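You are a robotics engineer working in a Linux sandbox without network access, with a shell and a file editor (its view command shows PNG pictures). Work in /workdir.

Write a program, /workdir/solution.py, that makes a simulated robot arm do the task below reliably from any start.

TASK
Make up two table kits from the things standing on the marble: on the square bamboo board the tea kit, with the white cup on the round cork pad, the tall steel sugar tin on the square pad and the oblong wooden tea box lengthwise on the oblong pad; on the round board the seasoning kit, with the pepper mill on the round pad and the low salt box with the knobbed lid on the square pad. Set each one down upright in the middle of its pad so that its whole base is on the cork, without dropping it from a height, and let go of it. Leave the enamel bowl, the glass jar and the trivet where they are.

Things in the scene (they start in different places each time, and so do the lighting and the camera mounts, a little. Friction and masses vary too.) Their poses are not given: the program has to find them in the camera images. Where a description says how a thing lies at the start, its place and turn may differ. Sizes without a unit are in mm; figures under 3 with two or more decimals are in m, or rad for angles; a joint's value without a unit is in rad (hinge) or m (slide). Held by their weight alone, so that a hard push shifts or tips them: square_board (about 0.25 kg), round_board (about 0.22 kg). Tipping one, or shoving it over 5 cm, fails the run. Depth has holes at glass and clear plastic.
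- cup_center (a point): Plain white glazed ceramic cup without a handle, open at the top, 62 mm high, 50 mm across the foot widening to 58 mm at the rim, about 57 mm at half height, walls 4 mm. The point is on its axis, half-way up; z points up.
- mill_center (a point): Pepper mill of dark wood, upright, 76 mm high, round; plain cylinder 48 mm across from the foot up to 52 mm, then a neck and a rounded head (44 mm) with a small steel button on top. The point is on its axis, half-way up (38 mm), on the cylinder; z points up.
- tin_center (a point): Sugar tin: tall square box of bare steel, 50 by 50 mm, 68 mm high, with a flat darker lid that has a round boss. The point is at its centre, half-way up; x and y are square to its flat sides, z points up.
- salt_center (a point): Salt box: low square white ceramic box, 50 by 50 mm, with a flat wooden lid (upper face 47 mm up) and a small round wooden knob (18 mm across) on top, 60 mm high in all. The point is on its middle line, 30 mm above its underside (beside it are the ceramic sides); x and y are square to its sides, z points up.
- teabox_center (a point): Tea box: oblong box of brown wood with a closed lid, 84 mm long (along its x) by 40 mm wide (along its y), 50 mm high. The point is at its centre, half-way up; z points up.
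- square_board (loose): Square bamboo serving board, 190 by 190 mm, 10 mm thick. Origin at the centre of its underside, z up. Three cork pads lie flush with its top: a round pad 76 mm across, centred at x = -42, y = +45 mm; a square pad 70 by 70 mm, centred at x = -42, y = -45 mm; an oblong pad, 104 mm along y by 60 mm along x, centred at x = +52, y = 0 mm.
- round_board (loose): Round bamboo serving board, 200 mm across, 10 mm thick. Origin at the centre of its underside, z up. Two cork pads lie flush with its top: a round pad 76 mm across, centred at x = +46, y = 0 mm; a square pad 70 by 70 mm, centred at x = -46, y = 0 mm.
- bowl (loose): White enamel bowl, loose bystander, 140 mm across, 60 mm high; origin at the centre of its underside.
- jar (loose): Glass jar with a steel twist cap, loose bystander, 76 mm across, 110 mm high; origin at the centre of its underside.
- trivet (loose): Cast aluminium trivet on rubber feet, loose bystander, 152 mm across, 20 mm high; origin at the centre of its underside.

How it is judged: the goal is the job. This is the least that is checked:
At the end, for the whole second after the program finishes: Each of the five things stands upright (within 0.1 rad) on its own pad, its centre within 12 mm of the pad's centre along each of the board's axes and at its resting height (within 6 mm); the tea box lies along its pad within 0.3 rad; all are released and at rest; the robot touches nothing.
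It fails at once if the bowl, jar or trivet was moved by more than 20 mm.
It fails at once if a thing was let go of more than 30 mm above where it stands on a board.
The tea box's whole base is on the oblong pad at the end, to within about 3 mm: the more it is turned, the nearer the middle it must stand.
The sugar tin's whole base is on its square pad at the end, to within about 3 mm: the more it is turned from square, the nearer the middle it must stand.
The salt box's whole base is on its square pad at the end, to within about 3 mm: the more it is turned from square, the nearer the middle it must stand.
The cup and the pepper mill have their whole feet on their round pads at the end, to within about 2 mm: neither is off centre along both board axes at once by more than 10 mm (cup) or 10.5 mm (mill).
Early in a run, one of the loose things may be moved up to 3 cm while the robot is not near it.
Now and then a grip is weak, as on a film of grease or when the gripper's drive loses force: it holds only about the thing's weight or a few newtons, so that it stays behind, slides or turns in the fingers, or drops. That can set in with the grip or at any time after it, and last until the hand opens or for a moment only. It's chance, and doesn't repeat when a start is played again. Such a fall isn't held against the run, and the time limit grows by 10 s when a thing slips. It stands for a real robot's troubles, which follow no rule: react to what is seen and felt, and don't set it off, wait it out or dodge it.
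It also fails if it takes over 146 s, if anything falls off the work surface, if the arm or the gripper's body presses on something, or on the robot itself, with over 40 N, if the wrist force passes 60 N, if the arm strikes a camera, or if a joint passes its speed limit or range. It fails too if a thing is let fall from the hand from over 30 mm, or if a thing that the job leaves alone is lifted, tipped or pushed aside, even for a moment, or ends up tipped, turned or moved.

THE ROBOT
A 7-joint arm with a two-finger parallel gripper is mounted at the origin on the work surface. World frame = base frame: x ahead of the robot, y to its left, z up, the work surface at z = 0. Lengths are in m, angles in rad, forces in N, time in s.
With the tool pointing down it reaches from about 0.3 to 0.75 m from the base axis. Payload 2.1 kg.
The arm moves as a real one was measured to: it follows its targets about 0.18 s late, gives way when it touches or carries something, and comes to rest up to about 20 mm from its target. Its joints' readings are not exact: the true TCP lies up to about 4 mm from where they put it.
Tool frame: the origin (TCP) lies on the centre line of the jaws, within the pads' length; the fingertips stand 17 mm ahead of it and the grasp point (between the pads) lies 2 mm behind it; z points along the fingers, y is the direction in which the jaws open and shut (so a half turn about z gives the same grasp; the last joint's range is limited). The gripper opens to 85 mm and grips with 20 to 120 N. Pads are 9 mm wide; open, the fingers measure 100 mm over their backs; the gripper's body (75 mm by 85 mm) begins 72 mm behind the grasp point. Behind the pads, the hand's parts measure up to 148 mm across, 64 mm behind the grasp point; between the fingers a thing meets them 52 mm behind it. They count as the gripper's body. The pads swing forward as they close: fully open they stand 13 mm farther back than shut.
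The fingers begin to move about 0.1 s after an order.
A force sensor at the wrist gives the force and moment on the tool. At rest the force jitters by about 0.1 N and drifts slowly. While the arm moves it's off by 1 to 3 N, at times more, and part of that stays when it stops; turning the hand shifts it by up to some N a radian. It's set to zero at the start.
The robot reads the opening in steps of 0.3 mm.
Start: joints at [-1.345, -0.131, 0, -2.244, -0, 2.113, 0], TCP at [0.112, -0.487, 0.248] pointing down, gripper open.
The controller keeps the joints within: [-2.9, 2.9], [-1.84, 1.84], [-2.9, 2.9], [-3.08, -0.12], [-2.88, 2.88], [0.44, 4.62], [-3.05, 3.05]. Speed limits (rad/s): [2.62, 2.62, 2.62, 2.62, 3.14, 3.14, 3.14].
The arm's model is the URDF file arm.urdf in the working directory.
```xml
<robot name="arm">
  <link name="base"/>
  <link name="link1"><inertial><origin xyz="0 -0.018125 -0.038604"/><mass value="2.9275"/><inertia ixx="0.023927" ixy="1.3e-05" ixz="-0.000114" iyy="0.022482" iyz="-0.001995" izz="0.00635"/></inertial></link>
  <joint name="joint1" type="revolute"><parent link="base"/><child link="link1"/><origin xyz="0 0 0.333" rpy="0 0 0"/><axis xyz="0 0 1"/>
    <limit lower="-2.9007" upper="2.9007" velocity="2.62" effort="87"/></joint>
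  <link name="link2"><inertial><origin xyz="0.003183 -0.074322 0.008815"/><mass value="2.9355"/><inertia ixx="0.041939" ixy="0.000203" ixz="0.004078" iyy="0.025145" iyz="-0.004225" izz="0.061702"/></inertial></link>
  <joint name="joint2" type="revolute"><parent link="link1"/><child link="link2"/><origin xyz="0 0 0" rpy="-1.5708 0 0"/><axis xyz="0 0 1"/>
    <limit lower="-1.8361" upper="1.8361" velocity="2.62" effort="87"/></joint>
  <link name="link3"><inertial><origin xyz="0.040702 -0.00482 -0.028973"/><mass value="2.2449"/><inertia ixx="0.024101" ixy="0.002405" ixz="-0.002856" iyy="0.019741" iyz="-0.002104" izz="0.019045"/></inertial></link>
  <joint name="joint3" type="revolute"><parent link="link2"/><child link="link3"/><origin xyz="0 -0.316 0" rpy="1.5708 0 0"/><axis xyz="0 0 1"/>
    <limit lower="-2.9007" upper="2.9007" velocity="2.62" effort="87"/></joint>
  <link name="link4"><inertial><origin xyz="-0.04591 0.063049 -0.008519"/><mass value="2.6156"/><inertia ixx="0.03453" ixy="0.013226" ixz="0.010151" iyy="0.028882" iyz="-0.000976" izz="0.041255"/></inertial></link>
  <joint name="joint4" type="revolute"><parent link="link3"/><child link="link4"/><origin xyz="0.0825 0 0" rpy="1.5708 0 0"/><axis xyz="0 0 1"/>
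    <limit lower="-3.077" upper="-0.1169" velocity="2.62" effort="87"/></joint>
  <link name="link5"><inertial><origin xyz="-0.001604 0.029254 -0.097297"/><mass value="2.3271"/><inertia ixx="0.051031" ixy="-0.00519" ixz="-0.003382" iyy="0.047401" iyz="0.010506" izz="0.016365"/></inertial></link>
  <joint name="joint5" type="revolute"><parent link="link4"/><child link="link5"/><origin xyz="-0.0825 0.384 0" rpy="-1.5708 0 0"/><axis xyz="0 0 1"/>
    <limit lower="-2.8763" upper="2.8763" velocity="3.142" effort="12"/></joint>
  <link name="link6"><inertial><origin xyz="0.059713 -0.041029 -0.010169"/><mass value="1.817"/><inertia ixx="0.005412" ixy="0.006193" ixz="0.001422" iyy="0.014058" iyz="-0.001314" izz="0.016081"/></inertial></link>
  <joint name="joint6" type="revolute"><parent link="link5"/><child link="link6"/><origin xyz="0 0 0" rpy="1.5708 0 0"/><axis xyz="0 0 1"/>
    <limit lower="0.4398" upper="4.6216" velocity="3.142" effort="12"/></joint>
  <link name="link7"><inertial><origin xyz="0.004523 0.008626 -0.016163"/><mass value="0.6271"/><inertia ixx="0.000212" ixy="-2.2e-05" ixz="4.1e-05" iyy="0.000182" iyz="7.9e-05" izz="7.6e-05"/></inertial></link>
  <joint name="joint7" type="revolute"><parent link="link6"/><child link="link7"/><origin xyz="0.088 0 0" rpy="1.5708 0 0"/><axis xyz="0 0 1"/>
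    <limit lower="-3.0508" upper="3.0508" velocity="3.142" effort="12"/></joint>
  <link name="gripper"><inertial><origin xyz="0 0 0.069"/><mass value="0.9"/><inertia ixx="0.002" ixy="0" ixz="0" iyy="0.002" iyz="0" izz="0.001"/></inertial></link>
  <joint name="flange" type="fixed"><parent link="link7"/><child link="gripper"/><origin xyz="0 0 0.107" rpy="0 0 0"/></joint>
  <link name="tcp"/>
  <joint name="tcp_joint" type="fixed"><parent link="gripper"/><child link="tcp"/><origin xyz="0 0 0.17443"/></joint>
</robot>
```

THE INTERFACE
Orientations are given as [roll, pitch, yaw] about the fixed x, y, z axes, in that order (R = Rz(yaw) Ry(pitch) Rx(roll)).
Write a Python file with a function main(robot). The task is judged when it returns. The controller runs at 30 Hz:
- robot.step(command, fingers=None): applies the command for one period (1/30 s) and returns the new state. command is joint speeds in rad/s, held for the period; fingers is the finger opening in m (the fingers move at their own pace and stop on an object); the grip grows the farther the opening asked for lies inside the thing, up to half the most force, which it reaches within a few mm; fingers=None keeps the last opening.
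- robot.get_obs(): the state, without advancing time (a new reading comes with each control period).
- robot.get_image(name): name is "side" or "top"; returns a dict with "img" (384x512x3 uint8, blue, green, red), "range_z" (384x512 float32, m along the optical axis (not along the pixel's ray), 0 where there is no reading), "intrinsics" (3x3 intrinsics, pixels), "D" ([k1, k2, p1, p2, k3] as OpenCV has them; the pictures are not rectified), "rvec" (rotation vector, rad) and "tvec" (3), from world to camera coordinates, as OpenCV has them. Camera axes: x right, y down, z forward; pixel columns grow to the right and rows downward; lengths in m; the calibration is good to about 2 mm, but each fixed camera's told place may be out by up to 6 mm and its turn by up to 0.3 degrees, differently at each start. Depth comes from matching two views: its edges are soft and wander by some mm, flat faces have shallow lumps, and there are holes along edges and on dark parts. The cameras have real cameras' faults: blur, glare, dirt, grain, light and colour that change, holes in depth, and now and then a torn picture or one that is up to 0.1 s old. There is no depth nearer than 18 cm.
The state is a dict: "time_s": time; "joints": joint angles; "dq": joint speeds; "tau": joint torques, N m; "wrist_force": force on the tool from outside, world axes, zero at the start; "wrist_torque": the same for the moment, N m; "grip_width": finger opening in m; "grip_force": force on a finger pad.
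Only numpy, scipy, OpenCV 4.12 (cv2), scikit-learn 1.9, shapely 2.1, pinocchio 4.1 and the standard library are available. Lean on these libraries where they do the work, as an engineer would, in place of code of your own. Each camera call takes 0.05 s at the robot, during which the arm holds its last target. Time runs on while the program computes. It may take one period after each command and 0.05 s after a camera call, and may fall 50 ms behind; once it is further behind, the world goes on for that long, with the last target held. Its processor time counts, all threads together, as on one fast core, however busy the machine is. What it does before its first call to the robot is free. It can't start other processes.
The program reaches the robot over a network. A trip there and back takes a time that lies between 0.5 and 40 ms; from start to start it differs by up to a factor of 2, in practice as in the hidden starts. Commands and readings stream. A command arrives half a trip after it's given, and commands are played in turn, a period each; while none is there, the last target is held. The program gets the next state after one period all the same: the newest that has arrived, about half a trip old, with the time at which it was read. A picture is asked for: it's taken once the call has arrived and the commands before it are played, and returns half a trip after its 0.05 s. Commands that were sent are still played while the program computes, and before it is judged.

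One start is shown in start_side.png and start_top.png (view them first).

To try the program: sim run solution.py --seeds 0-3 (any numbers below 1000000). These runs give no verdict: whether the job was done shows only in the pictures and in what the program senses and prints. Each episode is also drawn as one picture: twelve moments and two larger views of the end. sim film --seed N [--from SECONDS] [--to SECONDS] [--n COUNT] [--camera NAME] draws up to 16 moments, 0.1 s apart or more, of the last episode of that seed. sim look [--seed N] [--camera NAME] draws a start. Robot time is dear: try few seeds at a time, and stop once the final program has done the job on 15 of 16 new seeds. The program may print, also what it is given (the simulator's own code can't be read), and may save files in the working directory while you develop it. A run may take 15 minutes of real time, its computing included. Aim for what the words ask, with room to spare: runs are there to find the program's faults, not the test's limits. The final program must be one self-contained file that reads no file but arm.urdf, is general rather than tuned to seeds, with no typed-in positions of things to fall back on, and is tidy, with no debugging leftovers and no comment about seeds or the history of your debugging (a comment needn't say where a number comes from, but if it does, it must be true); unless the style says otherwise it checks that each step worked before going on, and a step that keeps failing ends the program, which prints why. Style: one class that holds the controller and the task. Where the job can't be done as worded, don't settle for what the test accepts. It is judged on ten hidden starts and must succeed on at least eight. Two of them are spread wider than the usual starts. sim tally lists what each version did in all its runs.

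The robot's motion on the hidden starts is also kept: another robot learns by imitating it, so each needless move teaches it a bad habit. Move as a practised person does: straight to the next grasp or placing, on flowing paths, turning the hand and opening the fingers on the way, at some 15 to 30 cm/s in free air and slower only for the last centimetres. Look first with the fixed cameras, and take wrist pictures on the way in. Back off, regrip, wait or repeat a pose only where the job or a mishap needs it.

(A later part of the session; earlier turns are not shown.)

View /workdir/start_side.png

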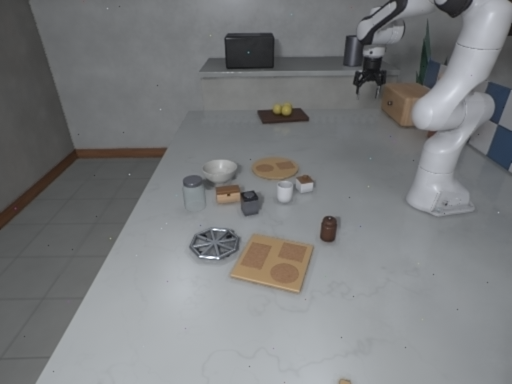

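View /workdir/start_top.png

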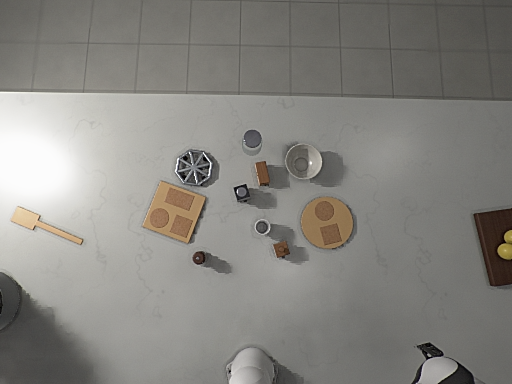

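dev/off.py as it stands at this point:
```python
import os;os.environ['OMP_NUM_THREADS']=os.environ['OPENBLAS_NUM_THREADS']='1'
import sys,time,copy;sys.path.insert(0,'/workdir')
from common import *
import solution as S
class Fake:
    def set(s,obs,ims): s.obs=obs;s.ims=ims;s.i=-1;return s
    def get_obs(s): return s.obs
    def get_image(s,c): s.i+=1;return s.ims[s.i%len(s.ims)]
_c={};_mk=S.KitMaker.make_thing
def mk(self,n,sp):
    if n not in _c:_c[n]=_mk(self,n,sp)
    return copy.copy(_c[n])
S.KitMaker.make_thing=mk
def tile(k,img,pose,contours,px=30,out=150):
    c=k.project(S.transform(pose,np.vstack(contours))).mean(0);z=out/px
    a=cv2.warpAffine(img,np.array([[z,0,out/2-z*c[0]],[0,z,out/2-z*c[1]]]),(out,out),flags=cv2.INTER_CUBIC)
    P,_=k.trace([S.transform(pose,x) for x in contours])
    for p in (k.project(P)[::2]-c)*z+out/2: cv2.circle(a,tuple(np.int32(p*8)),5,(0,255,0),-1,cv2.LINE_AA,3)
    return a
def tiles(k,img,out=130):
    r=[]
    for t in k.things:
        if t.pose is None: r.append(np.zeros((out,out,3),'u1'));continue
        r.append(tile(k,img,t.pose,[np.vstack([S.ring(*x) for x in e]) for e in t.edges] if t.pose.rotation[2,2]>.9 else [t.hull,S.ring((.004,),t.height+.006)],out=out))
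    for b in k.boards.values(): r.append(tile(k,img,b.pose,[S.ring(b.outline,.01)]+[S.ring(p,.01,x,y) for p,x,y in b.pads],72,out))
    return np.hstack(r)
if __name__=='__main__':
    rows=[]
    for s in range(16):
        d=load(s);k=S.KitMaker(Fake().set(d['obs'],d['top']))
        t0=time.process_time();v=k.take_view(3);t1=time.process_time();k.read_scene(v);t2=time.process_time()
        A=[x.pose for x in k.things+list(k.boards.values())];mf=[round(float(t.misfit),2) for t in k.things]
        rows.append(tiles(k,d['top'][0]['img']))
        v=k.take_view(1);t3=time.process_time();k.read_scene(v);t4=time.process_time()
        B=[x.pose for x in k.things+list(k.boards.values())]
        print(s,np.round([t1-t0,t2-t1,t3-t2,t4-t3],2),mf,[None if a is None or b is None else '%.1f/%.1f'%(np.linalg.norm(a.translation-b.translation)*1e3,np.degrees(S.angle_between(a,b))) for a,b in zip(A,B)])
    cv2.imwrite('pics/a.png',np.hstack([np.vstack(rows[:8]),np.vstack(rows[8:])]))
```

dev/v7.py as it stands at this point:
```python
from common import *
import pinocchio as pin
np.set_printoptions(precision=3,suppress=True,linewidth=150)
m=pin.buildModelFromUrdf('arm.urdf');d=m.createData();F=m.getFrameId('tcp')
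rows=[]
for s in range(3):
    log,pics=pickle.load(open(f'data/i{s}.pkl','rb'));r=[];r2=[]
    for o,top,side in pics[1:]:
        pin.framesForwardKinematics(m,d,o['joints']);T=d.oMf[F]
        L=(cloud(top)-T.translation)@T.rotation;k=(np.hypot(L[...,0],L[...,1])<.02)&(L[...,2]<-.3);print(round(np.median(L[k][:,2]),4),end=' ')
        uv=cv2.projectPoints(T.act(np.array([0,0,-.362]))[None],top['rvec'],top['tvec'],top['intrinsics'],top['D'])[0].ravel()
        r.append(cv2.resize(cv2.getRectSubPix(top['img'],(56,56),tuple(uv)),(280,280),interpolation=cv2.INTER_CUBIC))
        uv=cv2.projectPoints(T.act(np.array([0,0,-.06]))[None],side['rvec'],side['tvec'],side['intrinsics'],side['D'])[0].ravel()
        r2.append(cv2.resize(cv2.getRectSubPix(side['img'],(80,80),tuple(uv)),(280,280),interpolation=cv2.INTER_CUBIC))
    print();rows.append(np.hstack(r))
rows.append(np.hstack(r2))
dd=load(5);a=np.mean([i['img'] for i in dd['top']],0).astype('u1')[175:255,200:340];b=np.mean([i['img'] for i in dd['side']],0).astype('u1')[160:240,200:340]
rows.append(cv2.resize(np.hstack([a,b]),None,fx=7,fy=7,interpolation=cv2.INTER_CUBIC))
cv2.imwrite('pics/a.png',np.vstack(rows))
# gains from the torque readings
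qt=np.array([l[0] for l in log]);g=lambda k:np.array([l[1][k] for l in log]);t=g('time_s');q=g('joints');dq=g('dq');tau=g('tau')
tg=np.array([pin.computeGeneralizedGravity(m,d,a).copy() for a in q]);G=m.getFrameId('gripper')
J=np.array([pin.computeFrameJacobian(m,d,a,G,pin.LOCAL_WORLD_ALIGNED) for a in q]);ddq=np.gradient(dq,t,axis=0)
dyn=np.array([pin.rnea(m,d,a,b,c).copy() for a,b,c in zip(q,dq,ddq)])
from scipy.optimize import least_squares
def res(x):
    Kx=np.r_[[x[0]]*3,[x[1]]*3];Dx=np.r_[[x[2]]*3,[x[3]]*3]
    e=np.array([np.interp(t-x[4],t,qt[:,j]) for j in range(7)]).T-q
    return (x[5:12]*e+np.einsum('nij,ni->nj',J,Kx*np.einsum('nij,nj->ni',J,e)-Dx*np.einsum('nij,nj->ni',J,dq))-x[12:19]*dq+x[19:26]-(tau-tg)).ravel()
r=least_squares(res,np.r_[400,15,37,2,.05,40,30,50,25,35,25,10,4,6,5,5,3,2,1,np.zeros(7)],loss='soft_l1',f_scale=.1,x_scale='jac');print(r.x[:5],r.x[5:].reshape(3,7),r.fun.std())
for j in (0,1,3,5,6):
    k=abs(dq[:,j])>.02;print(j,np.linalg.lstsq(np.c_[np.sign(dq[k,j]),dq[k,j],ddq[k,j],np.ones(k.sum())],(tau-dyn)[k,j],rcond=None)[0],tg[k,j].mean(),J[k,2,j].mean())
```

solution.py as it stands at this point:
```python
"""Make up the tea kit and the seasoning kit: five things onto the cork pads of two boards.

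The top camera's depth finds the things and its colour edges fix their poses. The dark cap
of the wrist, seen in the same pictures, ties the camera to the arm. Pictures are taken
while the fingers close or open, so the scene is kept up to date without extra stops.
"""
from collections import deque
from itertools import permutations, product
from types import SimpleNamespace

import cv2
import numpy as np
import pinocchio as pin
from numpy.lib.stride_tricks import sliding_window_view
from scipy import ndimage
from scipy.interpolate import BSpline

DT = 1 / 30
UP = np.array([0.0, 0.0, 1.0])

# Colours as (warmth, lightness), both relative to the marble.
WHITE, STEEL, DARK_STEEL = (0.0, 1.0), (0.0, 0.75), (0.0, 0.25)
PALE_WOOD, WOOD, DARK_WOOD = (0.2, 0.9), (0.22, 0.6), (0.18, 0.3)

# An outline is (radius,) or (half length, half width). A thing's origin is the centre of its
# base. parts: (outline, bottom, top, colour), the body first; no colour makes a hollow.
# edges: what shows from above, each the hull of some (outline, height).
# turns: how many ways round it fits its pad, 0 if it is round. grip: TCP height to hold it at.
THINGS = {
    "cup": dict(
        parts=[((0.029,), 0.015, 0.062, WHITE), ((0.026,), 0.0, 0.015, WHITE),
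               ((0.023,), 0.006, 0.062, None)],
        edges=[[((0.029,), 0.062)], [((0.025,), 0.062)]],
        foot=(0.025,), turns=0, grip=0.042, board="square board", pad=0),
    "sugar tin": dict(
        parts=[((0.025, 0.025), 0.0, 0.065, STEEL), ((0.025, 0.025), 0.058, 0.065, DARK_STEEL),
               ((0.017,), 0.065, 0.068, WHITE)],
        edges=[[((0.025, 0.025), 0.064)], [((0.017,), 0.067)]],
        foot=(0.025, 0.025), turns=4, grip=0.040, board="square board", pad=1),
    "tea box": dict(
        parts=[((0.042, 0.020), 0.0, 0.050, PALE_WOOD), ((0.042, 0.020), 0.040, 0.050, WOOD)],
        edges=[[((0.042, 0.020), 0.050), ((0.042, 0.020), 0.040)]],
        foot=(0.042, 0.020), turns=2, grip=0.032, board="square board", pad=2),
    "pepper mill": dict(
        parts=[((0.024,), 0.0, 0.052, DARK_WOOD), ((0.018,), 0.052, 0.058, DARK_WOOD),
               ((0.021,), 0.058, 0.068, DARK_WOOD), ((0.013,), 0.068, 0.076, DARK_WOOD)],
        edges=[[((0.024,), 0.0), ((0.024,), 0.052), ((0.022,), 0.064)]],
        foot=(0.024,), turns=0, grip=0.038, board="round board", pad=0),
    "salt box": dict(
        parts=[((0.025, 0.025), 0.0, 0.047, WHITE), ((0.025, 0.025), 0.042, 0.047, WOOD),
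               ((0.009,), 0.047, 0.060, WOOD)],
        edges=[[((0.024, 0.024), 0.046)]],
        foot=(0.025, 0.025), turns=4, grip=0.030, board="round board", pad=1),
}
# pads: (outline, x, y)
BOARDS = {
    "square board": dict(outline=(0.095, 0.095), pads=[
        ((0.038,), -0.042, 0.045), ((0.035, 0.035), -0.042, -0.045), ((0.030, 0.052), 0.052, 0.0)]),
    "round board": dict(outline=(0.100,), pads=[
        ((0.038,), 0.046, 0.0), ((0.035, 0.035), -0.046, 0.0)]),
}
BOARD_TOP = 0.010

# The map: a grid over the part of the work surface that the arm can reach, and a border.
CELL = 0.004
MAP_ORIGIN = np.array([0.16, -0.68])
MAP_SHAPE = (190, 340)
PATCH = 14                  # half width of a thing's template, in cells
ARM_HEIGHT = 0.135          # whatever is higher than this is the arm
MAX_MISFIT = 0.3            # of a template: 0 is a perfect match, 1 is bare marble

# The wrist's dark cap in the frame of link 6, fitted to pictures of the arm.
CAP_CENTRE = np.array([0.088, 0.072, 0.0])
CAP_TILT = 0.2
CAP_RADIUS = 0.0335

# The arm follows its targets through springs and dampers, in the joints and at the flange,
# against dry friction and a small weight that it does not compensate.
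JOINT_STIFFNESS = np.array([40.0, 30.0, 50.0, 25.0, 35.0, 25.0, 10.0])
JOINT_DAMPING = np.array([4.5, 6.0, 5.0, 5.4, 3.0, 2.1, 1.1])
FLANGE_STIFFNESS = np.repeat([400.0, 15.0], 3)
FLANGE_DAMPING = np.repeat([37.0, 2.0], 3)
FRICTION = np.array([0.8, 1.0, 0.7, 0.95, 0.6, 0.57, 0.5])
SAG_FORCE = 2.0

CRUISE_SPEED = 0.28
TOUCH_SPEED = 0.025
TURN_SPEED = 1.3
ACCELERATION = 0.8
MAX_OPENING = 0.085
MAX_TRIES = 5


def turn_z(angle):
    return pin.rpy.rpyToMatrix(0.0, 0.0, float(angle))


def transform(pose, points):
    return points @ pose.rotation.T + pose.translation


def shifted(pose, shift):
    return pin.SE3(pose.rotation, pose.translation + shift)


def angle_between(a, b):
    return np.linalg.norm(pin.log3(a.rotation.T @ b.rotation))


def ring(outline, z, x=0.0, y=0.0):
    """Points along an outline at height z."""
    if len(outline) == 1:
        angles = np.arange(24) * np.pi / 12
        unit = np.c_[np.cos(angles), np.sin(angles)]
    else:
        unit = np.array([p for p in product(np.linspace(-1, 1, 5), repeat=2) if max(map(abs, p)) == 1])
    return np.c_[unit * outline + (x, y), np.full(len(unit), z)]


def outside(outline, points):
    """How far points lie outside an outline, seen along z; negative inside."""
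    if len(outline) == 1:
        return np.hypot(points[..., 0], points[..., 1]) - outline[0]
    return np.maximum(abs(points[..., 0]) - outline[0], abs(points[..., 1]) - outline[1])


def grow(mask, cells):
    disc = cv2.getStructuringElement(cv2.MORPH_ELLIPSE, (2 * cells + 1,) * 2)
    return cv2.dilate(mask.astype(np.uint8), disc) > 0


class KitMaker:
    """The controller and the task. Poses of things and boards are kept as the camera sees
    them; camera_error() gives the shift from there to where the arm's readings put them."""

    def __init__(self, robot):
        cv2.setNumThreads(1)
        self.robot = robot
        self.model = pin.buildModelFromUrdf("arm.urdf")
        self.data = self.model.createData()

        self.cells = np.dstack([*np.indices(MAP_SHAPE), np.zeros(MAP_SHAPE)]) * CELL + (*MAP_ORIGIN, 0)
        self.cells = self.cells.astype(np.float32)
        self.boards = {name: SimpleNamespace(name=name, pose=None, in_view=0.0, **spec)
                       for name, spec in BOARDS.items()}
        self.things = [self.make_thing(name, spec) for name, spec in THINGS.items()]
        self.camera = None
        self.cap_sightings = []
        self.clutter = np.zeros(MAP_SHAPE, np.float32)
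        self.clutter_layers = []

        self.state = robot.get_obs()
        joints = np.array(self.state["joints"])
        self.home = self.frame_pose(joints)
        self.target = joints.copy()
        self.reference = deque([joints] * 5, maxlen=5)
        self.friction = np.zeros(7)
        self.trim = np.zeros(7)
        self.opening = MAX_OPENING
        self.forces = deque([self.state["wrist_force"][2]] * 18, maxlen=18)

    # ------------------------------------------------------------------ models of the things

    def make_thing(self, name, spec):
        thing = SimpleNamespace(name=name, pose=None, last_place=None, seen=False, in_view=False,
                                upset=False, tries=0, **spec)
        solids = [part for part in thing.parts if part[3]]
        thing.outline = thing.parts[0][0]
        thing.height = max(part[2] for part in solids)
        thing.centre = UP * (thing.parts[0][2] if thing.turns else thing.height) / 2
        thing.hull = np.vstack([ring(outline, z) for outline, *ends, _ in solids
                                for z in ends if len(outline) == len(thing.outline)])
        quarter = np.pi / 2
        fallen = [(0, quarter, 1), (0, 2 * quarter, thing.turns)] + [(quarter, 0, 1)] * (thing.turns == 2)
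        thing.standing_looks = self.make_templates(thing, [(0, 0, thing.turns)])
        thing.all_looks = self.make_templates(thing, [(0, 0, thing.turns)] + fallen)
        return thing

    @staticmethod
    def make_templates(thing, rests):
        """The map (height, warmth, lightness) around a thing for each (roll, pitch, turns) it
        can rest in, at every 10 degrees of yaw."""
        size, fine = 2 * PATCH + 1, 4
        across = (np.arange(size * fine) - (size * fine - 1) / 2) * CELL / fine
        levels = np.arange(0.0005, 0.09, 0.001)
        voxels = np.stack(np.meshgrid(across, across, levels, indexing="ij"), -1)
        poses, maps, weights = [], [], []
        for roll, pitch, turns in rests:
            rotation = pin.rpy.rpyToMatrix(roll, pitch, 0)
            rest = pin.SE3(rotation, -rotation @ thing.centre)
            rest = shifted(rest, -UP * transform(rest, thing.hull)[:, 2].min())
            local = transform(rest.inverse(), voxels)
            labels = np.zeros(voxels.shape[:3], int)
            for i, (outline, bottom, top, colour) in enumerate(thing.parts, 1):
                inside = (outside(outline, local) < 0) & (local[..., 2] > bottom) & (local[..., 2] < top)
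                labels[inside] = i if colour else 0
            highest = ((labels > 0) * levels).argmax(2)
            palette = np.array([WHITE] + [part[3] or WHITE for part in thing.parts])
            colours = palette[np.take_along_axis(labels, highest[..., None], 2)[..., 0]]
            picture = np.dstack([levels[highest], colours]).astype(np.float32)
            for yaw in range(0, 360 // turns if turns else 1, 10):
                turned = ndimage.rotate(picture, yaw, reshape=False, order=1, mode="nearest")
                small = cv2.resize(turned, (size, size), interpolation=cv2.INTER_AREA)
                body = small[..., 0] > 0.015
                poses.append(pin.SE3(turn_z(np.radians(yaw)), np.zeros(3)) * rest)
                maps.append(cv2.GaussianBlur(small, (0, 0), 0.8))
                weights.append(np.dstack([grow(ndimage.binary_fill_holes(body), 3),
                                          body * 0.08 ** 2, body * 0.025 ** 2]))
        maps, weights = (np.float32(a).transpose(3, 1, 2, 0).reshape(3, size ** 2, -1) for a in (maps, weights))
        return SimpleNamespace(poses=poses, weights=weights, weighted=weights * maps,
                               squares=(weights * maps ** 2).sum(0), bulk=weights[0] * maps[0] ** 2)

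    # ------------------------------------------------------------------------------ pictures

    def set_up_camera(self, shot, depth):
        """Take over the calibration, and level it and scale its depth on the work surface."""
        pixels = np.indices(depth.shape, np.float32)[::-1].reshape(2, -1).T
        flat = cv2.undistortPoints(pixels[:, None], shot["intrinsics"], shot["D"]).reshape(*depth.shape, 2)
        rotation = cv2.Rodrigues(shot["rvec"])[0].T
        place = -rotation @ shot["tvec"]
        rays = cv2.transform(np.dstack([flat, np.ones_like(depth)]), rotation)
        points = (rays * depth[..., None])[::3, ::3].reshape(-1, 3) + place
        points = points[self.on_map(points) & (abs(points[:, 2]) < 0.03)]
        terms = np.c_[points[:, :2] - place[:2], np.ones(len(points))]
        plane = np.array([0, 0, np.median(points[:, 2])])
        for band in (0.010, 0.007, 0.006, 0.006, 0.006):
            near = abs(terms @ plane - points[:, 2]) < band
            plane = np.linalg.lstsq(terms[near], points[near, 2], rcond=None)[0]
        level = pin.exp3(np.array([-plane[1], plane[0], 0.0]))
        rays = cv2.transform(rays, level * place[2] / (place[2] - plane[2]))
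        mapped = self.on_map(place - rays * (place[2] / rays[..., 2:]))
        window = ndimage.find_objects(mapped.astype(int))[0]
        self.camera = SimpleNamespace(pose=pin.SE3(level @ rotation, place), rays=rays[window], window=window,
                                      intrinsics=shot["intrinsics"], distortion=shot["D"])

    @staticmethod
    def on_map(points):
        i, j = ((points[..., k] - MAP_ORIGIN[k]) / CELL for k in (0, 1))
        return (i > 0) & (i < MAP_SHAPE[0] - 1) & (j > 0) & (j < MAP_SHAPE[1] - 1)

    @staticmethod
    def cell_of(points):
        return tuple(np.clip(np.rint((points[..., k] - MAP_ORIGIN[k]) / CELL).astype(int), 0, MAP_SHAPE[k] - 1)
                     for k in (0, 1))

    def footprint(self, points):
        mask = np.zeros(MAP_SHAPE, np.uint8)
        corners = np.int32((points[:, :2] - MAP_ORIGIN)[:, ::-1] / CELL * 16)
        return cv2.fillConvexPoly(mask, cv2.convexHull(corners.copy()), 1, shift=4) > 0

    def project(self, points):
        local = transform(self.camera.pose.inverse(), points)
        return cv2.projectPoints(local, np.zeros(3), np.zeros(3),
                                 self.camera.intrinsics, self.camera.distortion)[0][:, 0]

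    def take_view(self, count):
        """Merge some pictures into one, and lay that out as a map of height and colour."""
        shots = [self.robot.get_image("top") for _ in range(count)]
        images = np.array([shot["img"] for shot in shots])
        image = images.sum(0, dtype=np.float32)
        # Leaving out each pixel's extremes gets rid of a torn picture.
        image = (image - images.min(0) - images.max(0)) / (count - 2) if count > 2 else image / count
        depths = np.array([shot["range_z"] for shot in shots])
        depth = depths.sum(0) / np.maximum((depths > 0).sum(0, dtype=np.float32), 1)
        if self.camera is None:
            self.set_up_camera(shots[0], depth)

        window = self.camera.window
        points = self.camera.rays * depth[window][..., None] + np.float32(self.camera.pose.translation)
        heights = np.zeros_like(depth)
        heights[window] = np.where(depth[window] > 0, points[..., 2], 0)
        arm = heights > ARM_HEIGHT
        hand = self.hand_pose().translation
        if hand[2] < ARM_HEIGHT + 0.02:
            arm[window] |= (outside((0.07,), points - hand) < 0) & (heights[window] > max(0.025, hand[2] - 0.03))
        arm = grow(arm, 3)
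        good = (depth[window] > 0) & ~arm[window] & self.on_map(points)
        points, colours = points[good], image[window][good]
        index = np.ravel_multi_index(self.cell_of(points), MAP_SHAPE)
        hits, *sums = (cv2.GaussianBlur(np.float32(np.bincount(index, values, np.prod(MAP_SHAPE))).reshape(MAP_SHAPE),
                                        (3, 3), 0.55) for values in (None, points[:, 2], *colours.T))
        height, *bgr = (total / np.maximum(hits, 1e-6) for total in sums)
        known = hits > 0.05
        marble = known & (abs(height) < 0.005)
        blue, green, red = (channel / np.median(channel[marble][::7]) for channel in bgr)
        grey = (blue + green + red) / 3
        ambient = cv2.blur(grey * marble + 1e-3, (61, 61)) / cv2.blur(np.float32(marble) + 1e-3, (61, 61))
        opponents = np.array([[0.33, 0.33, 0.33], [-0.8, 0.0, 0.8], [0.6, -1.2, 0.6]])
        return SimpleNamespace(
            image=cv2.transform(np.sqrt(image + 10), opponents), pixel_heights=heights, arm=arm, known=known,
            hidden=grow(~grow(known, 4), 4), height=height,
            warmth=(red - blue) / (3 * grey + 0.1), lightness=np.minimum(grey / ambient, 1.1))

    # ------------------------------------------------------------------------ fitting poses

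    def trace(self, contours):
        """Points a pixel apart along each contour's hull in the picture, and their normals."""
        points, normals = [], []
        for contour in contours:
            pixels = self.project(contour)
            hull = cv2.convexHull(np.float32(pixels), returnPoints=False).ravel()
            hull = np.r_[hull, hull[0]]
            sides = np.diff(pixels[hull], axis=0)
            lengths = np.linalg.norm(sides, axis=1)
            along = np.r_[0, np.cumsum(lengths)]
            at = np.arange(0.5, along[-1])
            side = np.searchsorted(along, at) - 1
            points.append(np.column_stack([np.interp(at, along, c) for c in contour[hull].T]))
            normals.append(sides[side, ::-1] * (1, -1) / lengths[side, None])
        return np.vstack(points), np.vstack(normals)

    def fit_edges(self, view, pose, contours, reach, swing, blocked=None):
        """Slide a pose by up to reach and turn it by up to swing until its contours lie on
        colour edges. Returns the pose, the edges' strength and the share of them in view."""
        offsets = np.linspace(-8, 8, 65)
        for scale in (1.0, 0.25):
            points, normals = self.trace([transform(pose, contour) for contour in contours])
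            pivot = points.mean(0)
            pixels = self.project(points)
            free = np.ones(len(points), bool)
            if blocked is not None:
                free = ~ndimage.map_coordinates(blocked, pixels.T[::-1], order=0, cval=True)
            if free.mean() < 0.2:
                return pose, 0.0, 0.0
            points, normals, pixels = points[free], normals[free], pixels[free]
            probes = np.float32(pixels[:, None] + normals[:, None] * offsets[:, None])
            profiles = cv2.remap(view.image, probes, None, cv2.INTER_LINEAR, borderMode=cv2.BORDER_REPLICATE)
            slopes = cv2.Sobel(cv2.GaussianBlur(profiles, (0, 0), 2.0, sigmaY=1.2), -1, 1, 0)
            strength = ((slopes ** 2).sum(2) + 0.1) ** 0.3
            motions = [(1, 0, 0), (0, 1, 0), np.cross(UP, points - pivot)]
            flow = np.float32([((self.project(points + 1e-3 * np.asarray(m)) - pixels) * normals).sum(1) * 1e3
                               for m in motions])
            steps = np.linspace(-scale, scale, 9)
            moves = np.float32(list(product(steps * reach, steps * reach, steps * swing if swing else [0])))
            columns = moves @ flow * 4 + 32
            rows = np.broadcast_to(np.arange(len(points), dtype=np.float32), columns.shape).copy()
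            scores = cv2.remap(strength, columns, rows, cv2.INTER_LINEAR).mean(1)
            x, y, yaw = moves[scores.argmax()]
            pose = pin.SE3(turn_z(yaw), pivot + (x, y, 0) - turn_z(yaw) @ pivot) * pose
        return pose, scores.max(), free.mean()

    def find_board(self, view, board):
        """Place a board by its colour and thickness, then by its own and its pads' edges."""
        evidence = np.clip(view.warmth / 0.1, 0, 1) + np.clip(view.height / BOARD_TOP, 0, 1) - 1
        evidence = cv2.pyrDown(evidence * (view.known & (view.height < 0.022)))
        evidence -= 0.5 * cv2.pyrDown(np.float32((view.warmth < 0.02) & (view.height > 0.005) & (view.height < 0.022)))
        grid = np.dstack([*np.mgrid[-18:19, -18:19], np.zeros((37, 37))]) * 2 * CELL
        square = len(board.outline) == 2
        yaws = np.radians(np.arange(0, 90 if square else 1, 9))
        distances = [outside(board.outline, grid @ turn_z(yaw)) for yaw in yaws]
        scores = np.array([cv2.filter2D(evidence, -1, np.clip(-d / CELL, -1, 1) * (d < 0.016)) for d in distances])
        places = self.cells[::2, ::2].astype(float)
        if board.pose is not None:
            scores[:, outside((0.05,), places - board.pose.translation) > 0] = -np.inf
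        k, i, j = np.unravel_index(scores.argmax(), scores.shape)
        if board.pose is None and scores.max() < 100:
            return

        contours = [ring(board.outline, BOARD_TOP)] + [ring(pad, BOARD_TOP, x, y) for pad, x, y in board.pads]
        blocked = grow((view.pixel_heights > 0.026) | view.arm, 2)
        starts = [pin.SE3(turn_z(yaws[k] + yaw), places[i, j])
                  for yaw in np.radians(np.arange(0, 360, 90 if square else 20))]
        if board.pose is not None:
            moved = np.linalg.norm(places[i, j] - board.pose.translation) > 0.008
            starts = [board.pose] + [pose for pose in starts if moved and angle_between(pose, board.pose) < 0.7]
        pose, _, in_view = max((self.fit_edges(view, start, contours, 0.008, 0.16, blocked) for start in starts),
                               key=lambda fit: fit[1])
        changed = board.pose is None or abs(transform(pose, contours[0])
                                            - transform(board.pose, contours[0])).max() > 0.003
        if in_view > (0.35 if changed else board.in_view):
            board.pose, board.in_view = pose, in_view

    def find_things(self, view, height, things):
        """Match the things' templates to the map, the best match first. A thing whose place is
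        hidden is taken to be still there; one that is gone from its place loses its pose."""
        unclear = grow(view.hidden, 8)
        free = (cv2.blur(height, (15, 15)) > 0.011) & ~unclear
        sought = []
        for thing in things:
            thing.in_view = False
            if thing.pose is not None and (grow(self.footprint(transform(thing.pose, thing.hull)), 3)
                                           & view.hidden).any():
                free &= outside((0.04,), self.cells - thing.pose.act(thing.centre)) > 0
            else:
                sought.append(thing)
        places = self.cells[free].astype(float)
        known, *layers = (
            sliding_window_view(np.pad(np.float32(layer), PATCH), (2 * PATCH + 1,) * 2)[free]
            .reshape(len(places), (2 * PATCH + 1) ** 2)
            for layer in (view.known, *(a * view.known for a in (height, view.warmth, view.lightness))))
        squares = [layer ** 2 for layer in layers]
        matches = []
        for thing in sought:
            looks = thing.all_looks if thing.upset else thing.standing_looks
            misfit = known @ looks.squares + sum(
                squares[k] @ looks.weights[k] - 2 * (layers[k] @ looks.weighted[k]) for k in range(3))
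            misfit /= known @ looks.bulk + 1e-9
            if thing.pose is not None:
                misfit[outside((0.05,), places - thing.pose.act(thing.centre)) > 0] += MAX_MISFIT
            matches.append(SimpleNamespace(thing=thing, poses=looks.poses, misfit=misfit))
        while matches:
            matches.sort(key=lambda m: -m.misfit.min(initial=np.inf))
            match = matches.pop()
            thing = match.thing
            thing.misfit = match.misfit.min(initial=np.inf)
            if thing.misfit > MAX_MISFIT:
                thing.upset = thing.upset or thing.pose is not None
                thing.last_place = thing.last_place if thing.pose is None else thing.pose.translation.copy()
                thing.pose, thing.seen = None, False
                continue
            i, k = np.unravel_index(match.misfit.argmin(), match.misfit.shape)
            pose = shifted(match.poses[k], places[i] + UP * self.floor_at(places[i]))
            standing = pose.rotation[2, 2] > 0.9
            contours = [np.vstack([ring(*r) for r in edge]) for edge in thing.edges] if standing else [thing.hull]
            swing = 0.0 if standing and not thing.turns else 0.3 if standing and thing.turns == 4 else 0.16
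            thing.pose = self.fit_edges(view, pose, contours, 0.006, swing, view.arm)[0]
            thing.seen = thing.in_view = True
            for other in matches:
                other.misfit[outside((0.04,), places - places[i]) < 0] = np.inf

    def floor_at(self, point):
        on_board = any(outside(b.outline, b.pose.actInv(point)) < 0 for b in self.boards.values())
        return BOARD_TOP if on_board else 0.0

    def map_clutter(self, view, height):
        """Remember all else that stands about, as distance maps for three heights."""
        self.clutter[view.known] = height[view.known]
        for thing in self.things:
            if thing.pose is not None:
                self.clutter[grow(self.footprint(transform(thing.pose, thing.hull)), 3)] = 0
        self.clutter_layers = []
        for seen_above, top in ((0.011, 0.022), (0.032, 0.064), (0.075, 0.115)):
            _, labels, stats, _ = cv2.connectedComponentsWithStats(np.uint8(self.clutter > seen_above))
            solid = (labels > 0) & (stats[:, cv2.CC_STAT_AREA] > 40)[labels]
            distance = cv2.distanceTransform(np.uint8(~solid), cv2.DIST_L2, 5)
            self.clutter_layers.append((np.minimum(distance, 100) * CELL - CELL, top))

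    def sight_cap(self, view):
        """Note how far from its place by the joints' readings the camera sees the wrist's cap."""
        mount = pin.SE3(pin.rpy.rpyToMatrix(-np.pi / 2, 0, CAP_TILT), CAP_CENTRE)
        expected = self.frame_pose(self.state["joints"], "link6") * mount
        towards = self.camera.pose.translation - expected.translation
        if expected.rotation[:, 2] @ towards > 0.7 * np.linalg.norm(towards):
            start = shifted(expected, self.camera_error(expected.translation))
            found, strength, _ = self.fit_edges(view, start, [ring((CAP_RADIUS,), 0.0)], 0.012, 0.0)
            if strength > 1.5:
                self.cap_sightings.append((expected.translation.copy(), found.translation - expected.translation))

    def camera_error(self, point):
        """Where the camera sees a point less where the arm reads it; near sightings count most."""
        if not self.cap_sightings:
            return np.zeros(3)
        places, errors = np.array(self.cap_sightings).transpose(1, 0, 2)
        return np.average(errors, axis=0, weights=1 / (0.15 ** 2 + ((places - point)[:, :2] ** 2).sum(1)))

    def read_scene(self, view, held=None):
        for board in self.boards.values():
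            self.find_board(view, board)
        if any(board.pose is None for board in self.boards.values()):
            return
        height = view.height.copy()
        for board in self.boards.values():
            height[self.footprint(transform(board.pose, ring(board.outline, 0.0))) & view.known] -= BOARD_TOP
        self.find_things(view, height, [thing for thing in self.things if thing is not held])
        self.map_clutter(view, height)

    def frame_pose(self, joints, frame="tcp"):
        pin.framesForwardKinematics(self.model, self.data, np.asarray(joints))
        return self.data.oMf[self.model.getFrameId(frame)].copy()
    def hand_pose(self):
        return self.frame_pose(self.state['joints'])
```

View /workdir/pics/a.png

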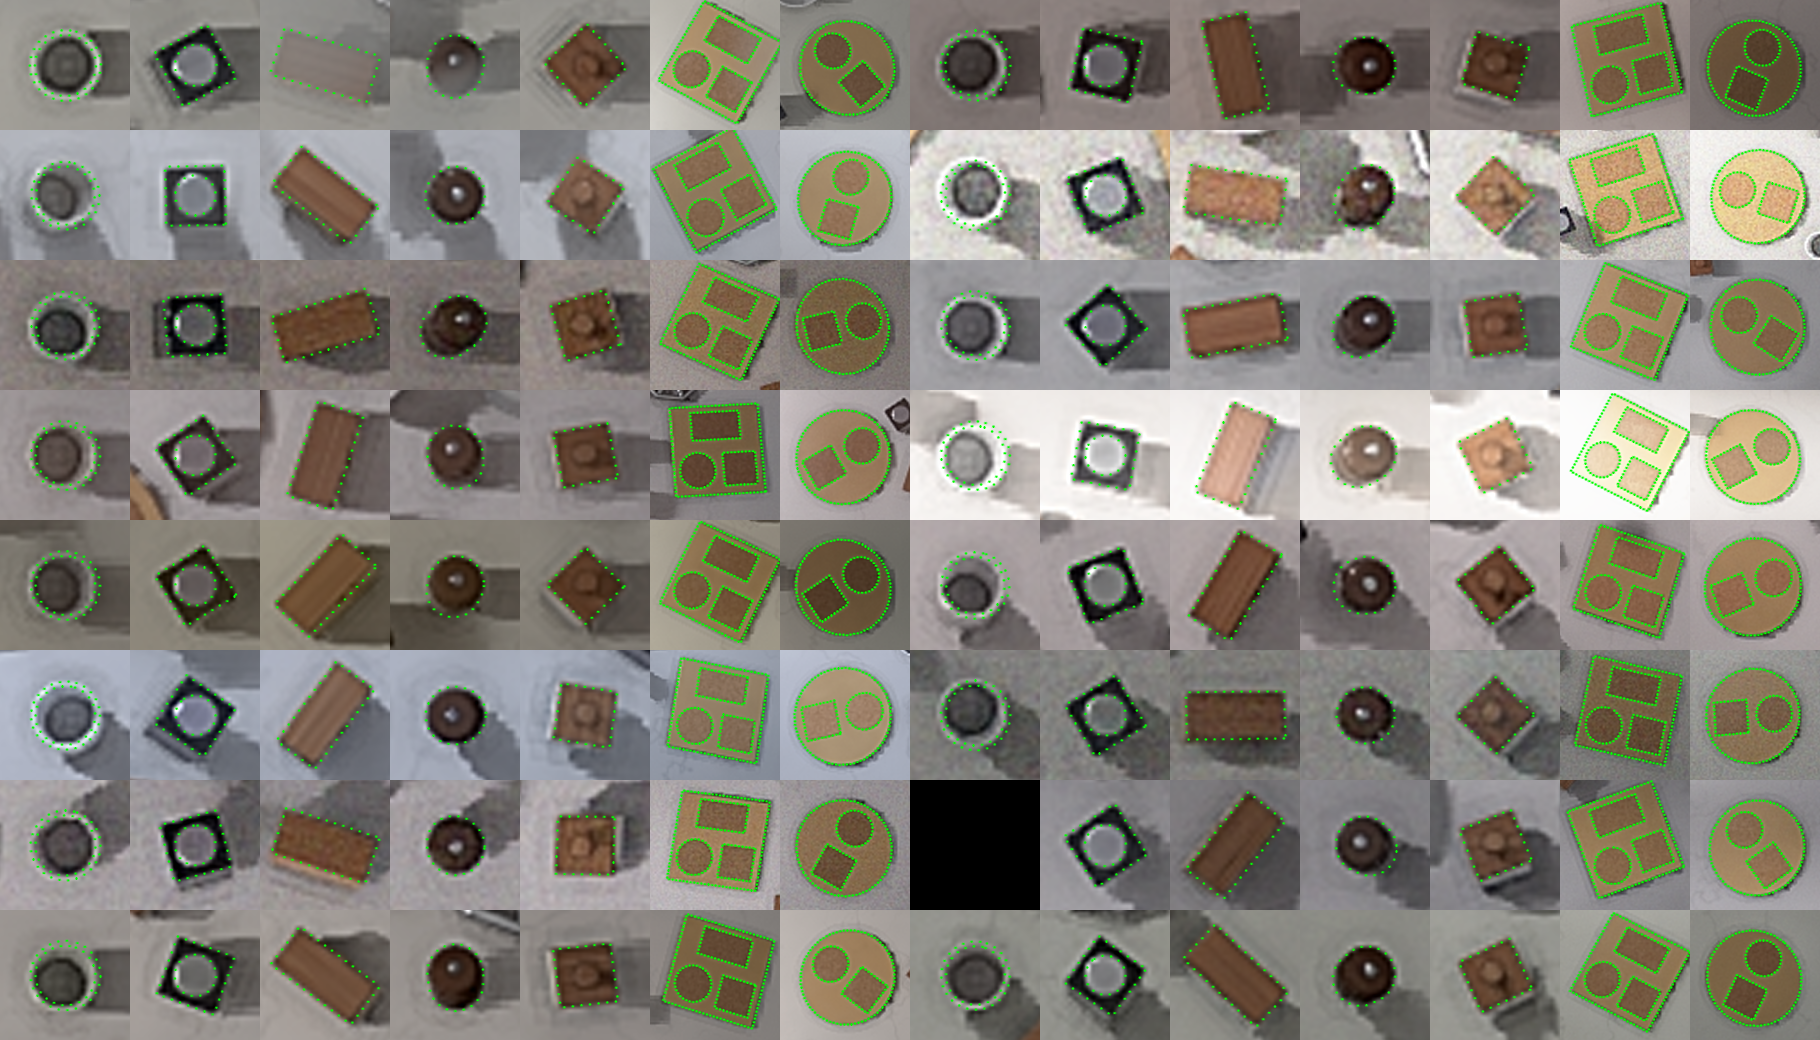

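```bash
cd /workdir; python3 - <<'E'
import re
p='src/a_head.py';s=open(p).read()
s=s.replace("# edges: what shows from above, each the hull of some (outline, height).","# edges: what shows from above: (1 if darker inside, -1 if lighter, else 0; rings), where the\n# edge is the hull of the rings, each an (outline, height).")
s=s.replace("edges=[[((0.029,), 0.062)], [((0.025,), 0.062)]]","edges=[(-1, [((0.030,), 0.062)]), (1, [((0.024,), 0.062)])]")
s=s.replace("edges=[[((0.025, 0.025), 0.064)], [((0.017,), 0.067)]]","edges=[(1, [((0.025, 0.025), 0.064)]), (-1, [((0.017,), 0.067)])]")
s=s.replace("edges=[[((0.042, 0.020), 0.050), ((0.042, 0.020), 0.040)]]","edges=[(0, [((0.042, 0.020), 0.050), ((0.042, 0.020), 0.040)])]")
s=s.replace("edges=[[((0.024,), 0.0), ((0.024,), 0.052), ((0.022,), 0.064)]]","edges=[(1, [((0.024,), 0.0), ((0.024,), 0.052), ((0.022,), 0.064)])]")
s=s.replace("edges=[[((0.024, 0.024), 0.046)]]","edges=[(0, [((0.024, 0.024), 0.046)])]")
open(p,'w').write(s)
p='src/b_see.py';s=open(p).read()
s=s.replace('''    def trace(self, contours):
        """Points a pixel apart along each contour's hull in the picture, and their normals."""
        points, normals = [], []
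        for contour in contours:
''','''    def trace(self, pose, contours):
        """Points a pixel apart along each contour's hull in the picture, with their outward
        normals and the contour's sign."""
        points, normals, signs = [], [], []
        for sign, contour in contours:
            contour = transform(pose, contour)
''')
s=s.replace("        return np.vstack(points), np.vstack(normals)","            signs.append(np.full(len(at), sign))\n        return np.vstack(points), np.vstack(normals), np.hstack(signs)")
s=s.replace("points, normals = self.trace([transform(pose, contour) for contour in contours])","points, normals, signs = self.trace(pose, contours)")
s=s.replace("            strength = ((slopes","            slopes[signs[free, None] * slopes[..., 0] < 0] = 0\n            strength = ((slopes")
s=s.replace("contours = [ring(board.outline, BOARD_TOP)] + [ring(pad, BOARD_TOP, x, y) for pad, x, y in board.pads]","rim = ring(board.outline, BOARD_TOP)\n        contours = [(0, rim)] + [(0, ring(pad, BOARD_TOP, x, y)) for pad, x, y in board.pads]")
s=s.replace("""abs(transform(pose, contours[0])
                                            - transform(board.pose, contours[0])).max()""","abs(transform(pose, rim) - transform(board.pose, rim)).max()")
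s=s.replace("contours = [np.vstack([ring(*r) for r in edge]) for edge in thing.edges] if standing else [thing.hull]","contours = thing.contours if standing else [(0, thing.hull)]")
s=s.replace("        quarter = np.pi / 2\n","        thing.contours = [(sign, np.vstack([ring(*r) for r in rings])) for sign, rings in thing.edges]\n        quarter = np.pi / 2\n")
open(p,'w').write(s)
p='dev/off.py';s=open(p).read()
s=s.replace("np.vstack(contours)","np.vstack([c for _,c in contours])").replace("P,_=k.trace([S.transform(pose,x) for x in contours])","P=k.trace(pose,contours)[0]")
s=s.replace("[np.vstack([S.ring(*x) for x in e]) for e in t.edges]","t.contours").replace("[t.hull,S.ring((.004,),t.height+.006)]","[(0,t.hull),(0,S.ring((.004,),t.height+.006))]").replace("[S.ring(b.outline,.01)]+[S.ring(p,.01,x,y) for","[(0,S.ring(b.outline,.01))]+[(0,S.ring(p,.01,x,y)) for")
open(p,'w').write(s)
E
cat src/*.py > solution.py
cat > dev/v8.py <<'E'
from off import *
import pinocchio as pin
np.set_printoptions(precision=2,suppress=True,linewidth=170)
S.MAX_MISFIT=.4
K=[]
for s in range(16):
    d=load(s);k=S.KitMaker(Fake().set(d['obs'],d['top']));v=k.take_view(5);k.read_scene(v);K.append((k,v))
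for i in range(5):
    prof=[]
    for k,v in K:
        t=k.things[i];o=S.outside(t.outline,S.transform(t.pose.inverse(),k.cells))
        prof.append([[a[(abs(o-r)<.002)&v.known].mean() for r in np.arange(-.018 if i==2 else -.022,.012,.004)] for a in (v.height*1e3,v.warmth,v.lightness)])
    print(t.name);print(np.nanmean(prof,0));print(np.nanstd(prof,0)[:,3])
    print('size',np.array([np.mean([k.fit_edges(v,k.things[i].pose,[(sg,c*[f,f,1]) for sg,c in t.contours],.003,.05)[1] for k,v in K]) for f in (.92,.96,1,1.04,1.08)]))
# cap
obs=[]
for s in range(3):
    log,pics=pickle.load(open(f'data/i{s}.pkl','rb'));k=K[s][0]
    for o,top,side in pics[1:]:
        k.state=o;k.robot.set(o,[top]);v=k.take_view(1);L=k.frame_pose(o['joints'],'link6')
        e=L*pin.SE3(pin.rpy.rpyToMatrix(-np.pi/2,0,S.CAP_TILT),S.CAP_CENTRE)
        f,st,_=k.fit_edges(v,e,[(1,S.ring((.035,),0))],.012,0)
        P,n,_=k.trace(f,[(1,S.ring((.035,),0))]);px=k.project(P);of=np.linspace(-3,3,61)
        pr=cv2.remap(v.image[...,0],np.float32(px[:,None]+n[:,None]*of[:,None]),None,cv2.INTER_LINEAR)
        g=S.ndimage.gaussian_filter1d(pr,5,axis=1,order=1);px=px+n*of[g.argmax(1)][:,None]
        r=np.c_[cv2.undistortPoints(px[:,None],k.camera.intrinsics,k.camera.distortion)[:,0],np.ones(len(px))]@k.camera.pose.rotation.T
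        obs.append((s,L,k.camera.pose.translation,r))
from scipy.optimize import least_squares
def one(x,o,sh):
    s,L,C,r=o;e=S.shifted(L*pin.SE3(pin.rpy.rpyToMatrix(-np.pi/2,0,x[2]),np.r_[x[:2],0]),sh)
    c=e.actInv(C);r=r@e.rotation;p=c-r*(c[2]/r[:,2:]);return (np.hypot(p[:,0]/x[3],p[:,1]/x[4])-1)*35
r=least_squares(lambda x:np.hstack([one(x,o,x[5+3*o[0]:8+3*o[0]]) for o in obs]+[x[5:]/.003]),np.r_[.088,.072,0,.035,.035,np.zeros(9)],loss='soft_l1',f_scale=.5,x_scale='jac')
print(r.x*1e3,r.fun.std())
for o in obs: print(o[0],o[1].translation,least_squares(lambda y:one(r.x,o,np.r_[y*1e-3,0]),[0,0],loss='soft_l1',f_scale=.5).x)
E
python3 dev/v8.py 2>&1 | grep -v -i warn
```

```text
cup
[[ 6.75  7.9  10.96 16.55 22.5  23.6  18.73 11.    5.16]
 [ 0.01  0.01  0.01  0.01  0.   -0.    0.    0.    0.  ]
 [ 0.54  0.53  0.49  0.49  0.74  0.94  0.94  0.9   0.91]]
[3.2  0.02 0.07]
size [1.65 1.76 1.81 1.67 1.38]
sugar tin
[[68.78 68.67 68.11 66.   59.46 46.14 28.08 13.29  5.46]
 [-0.02 -0.02 -0.02 -0.02 -0.01 -0.   -0.    0.    0.  ]
 [ 0.8   0.82  0.85  0.65  0.33  0.37  0.67  0.88  0.94]]
[1.22 0.02 0.07]
size [2.37 2.7  2.82 2.72 2.45]
tea box
[[50.08 49.64 47.83 42.36 31.85 19.22  9.53  3.98]
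 [ 0.18  0.18  0.18  0.17  0.13  0.06  0.02  0.01]
 [ 0.62  0.62  0.61  0.59  0.59  0.71  0.84  0.91]]
[1.31 0.05 0.08]
size [1.7  1.8  1.87 1.8  1.64]
pepper mill
[[72.68 71.78 69.69 64.66 55.4  40.05 23.54 11.17  4.47]
 [ 0.01  0.07  0.15  0.17  0.16  0.08  0.02  0.01  0.  ]
 [ 0.75  0.5   0.35  0.34  0.32  0.42  0.7   0.87  0.91]]
[2.27 0.06 0.08]
size [2.63 2.65 2.51 2.26 1.95]
salt box
[[55.66 52.61 49.33 46.22 40.6  31.3  18.49  8.87  3.62]
 [ 0.17  0.19  0.2   0.2   0.18  0.12  0.04  0.01  0.  ]
 [ 0.6   0.52  0.48  0.52  0.53  0.6   0.76  0.86  0.91]]
[1.21 0.03 0.05]
size [1.74 1.97 2.14 2.18 2.05]
[  89.85   67.07 -133.75   34.27   33.9     4.3    -0.33    5.9    -2.72    2.48    1.13    1.96   -0.      7.36] 2.4356228188066016
0 [0.41 0.   0.53] [ 4.38 -0.19]
0 [0.42 0.   0.43] [ 4.53 -0.36]
0 [0.37 0.22 0.46] [5.25 2.31]
0 [0.37 0.23 0.43] [5.02 1.34]
0 [ 0.53 -0.08  0.44] [ 5.28 -1.77]
0 [ 0.35 -0.23  0.43] [ 3.12 -2.94]
0 [ 0.36 -0.23  0.43] [ 3.04 -2.9 ]
1 [0.41 0.   0.53] [-2.82  2.6 ]
1 [0.42 0.   0.43] [-2.58  2.59]
1 [0.37 0.22 0.46] [-2.98  2.35]
1 [0.37 0.23 0.43] [-2.46  3.07]
1 [ 0.53 -0.08  0.44] [-1.86  2.16]
1 [ 0.35 -0.23  0.43] [-3.3   3.04]
1 [ 0.36 -0.23  0.43] [-2.71  1.21]
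2 [0.41 0.   0.53] [ 2.07 -0.34]
2 [0.42 0.   0.43] [ 2.23 -0.32]
2 [0.37 0.22 0.46] [1.88 2.47]
2 [0.37 0.23 0.43] [2.23 2.34]
2 [ 0.53 -0.08  0.44] [ 3.35 -1.34]
2 [ 0.35 -0.23  0.43] [ 1.52 -3.61]
2 [ 0.36 -0.23  0.43] [ 1.59 -3.55]
```

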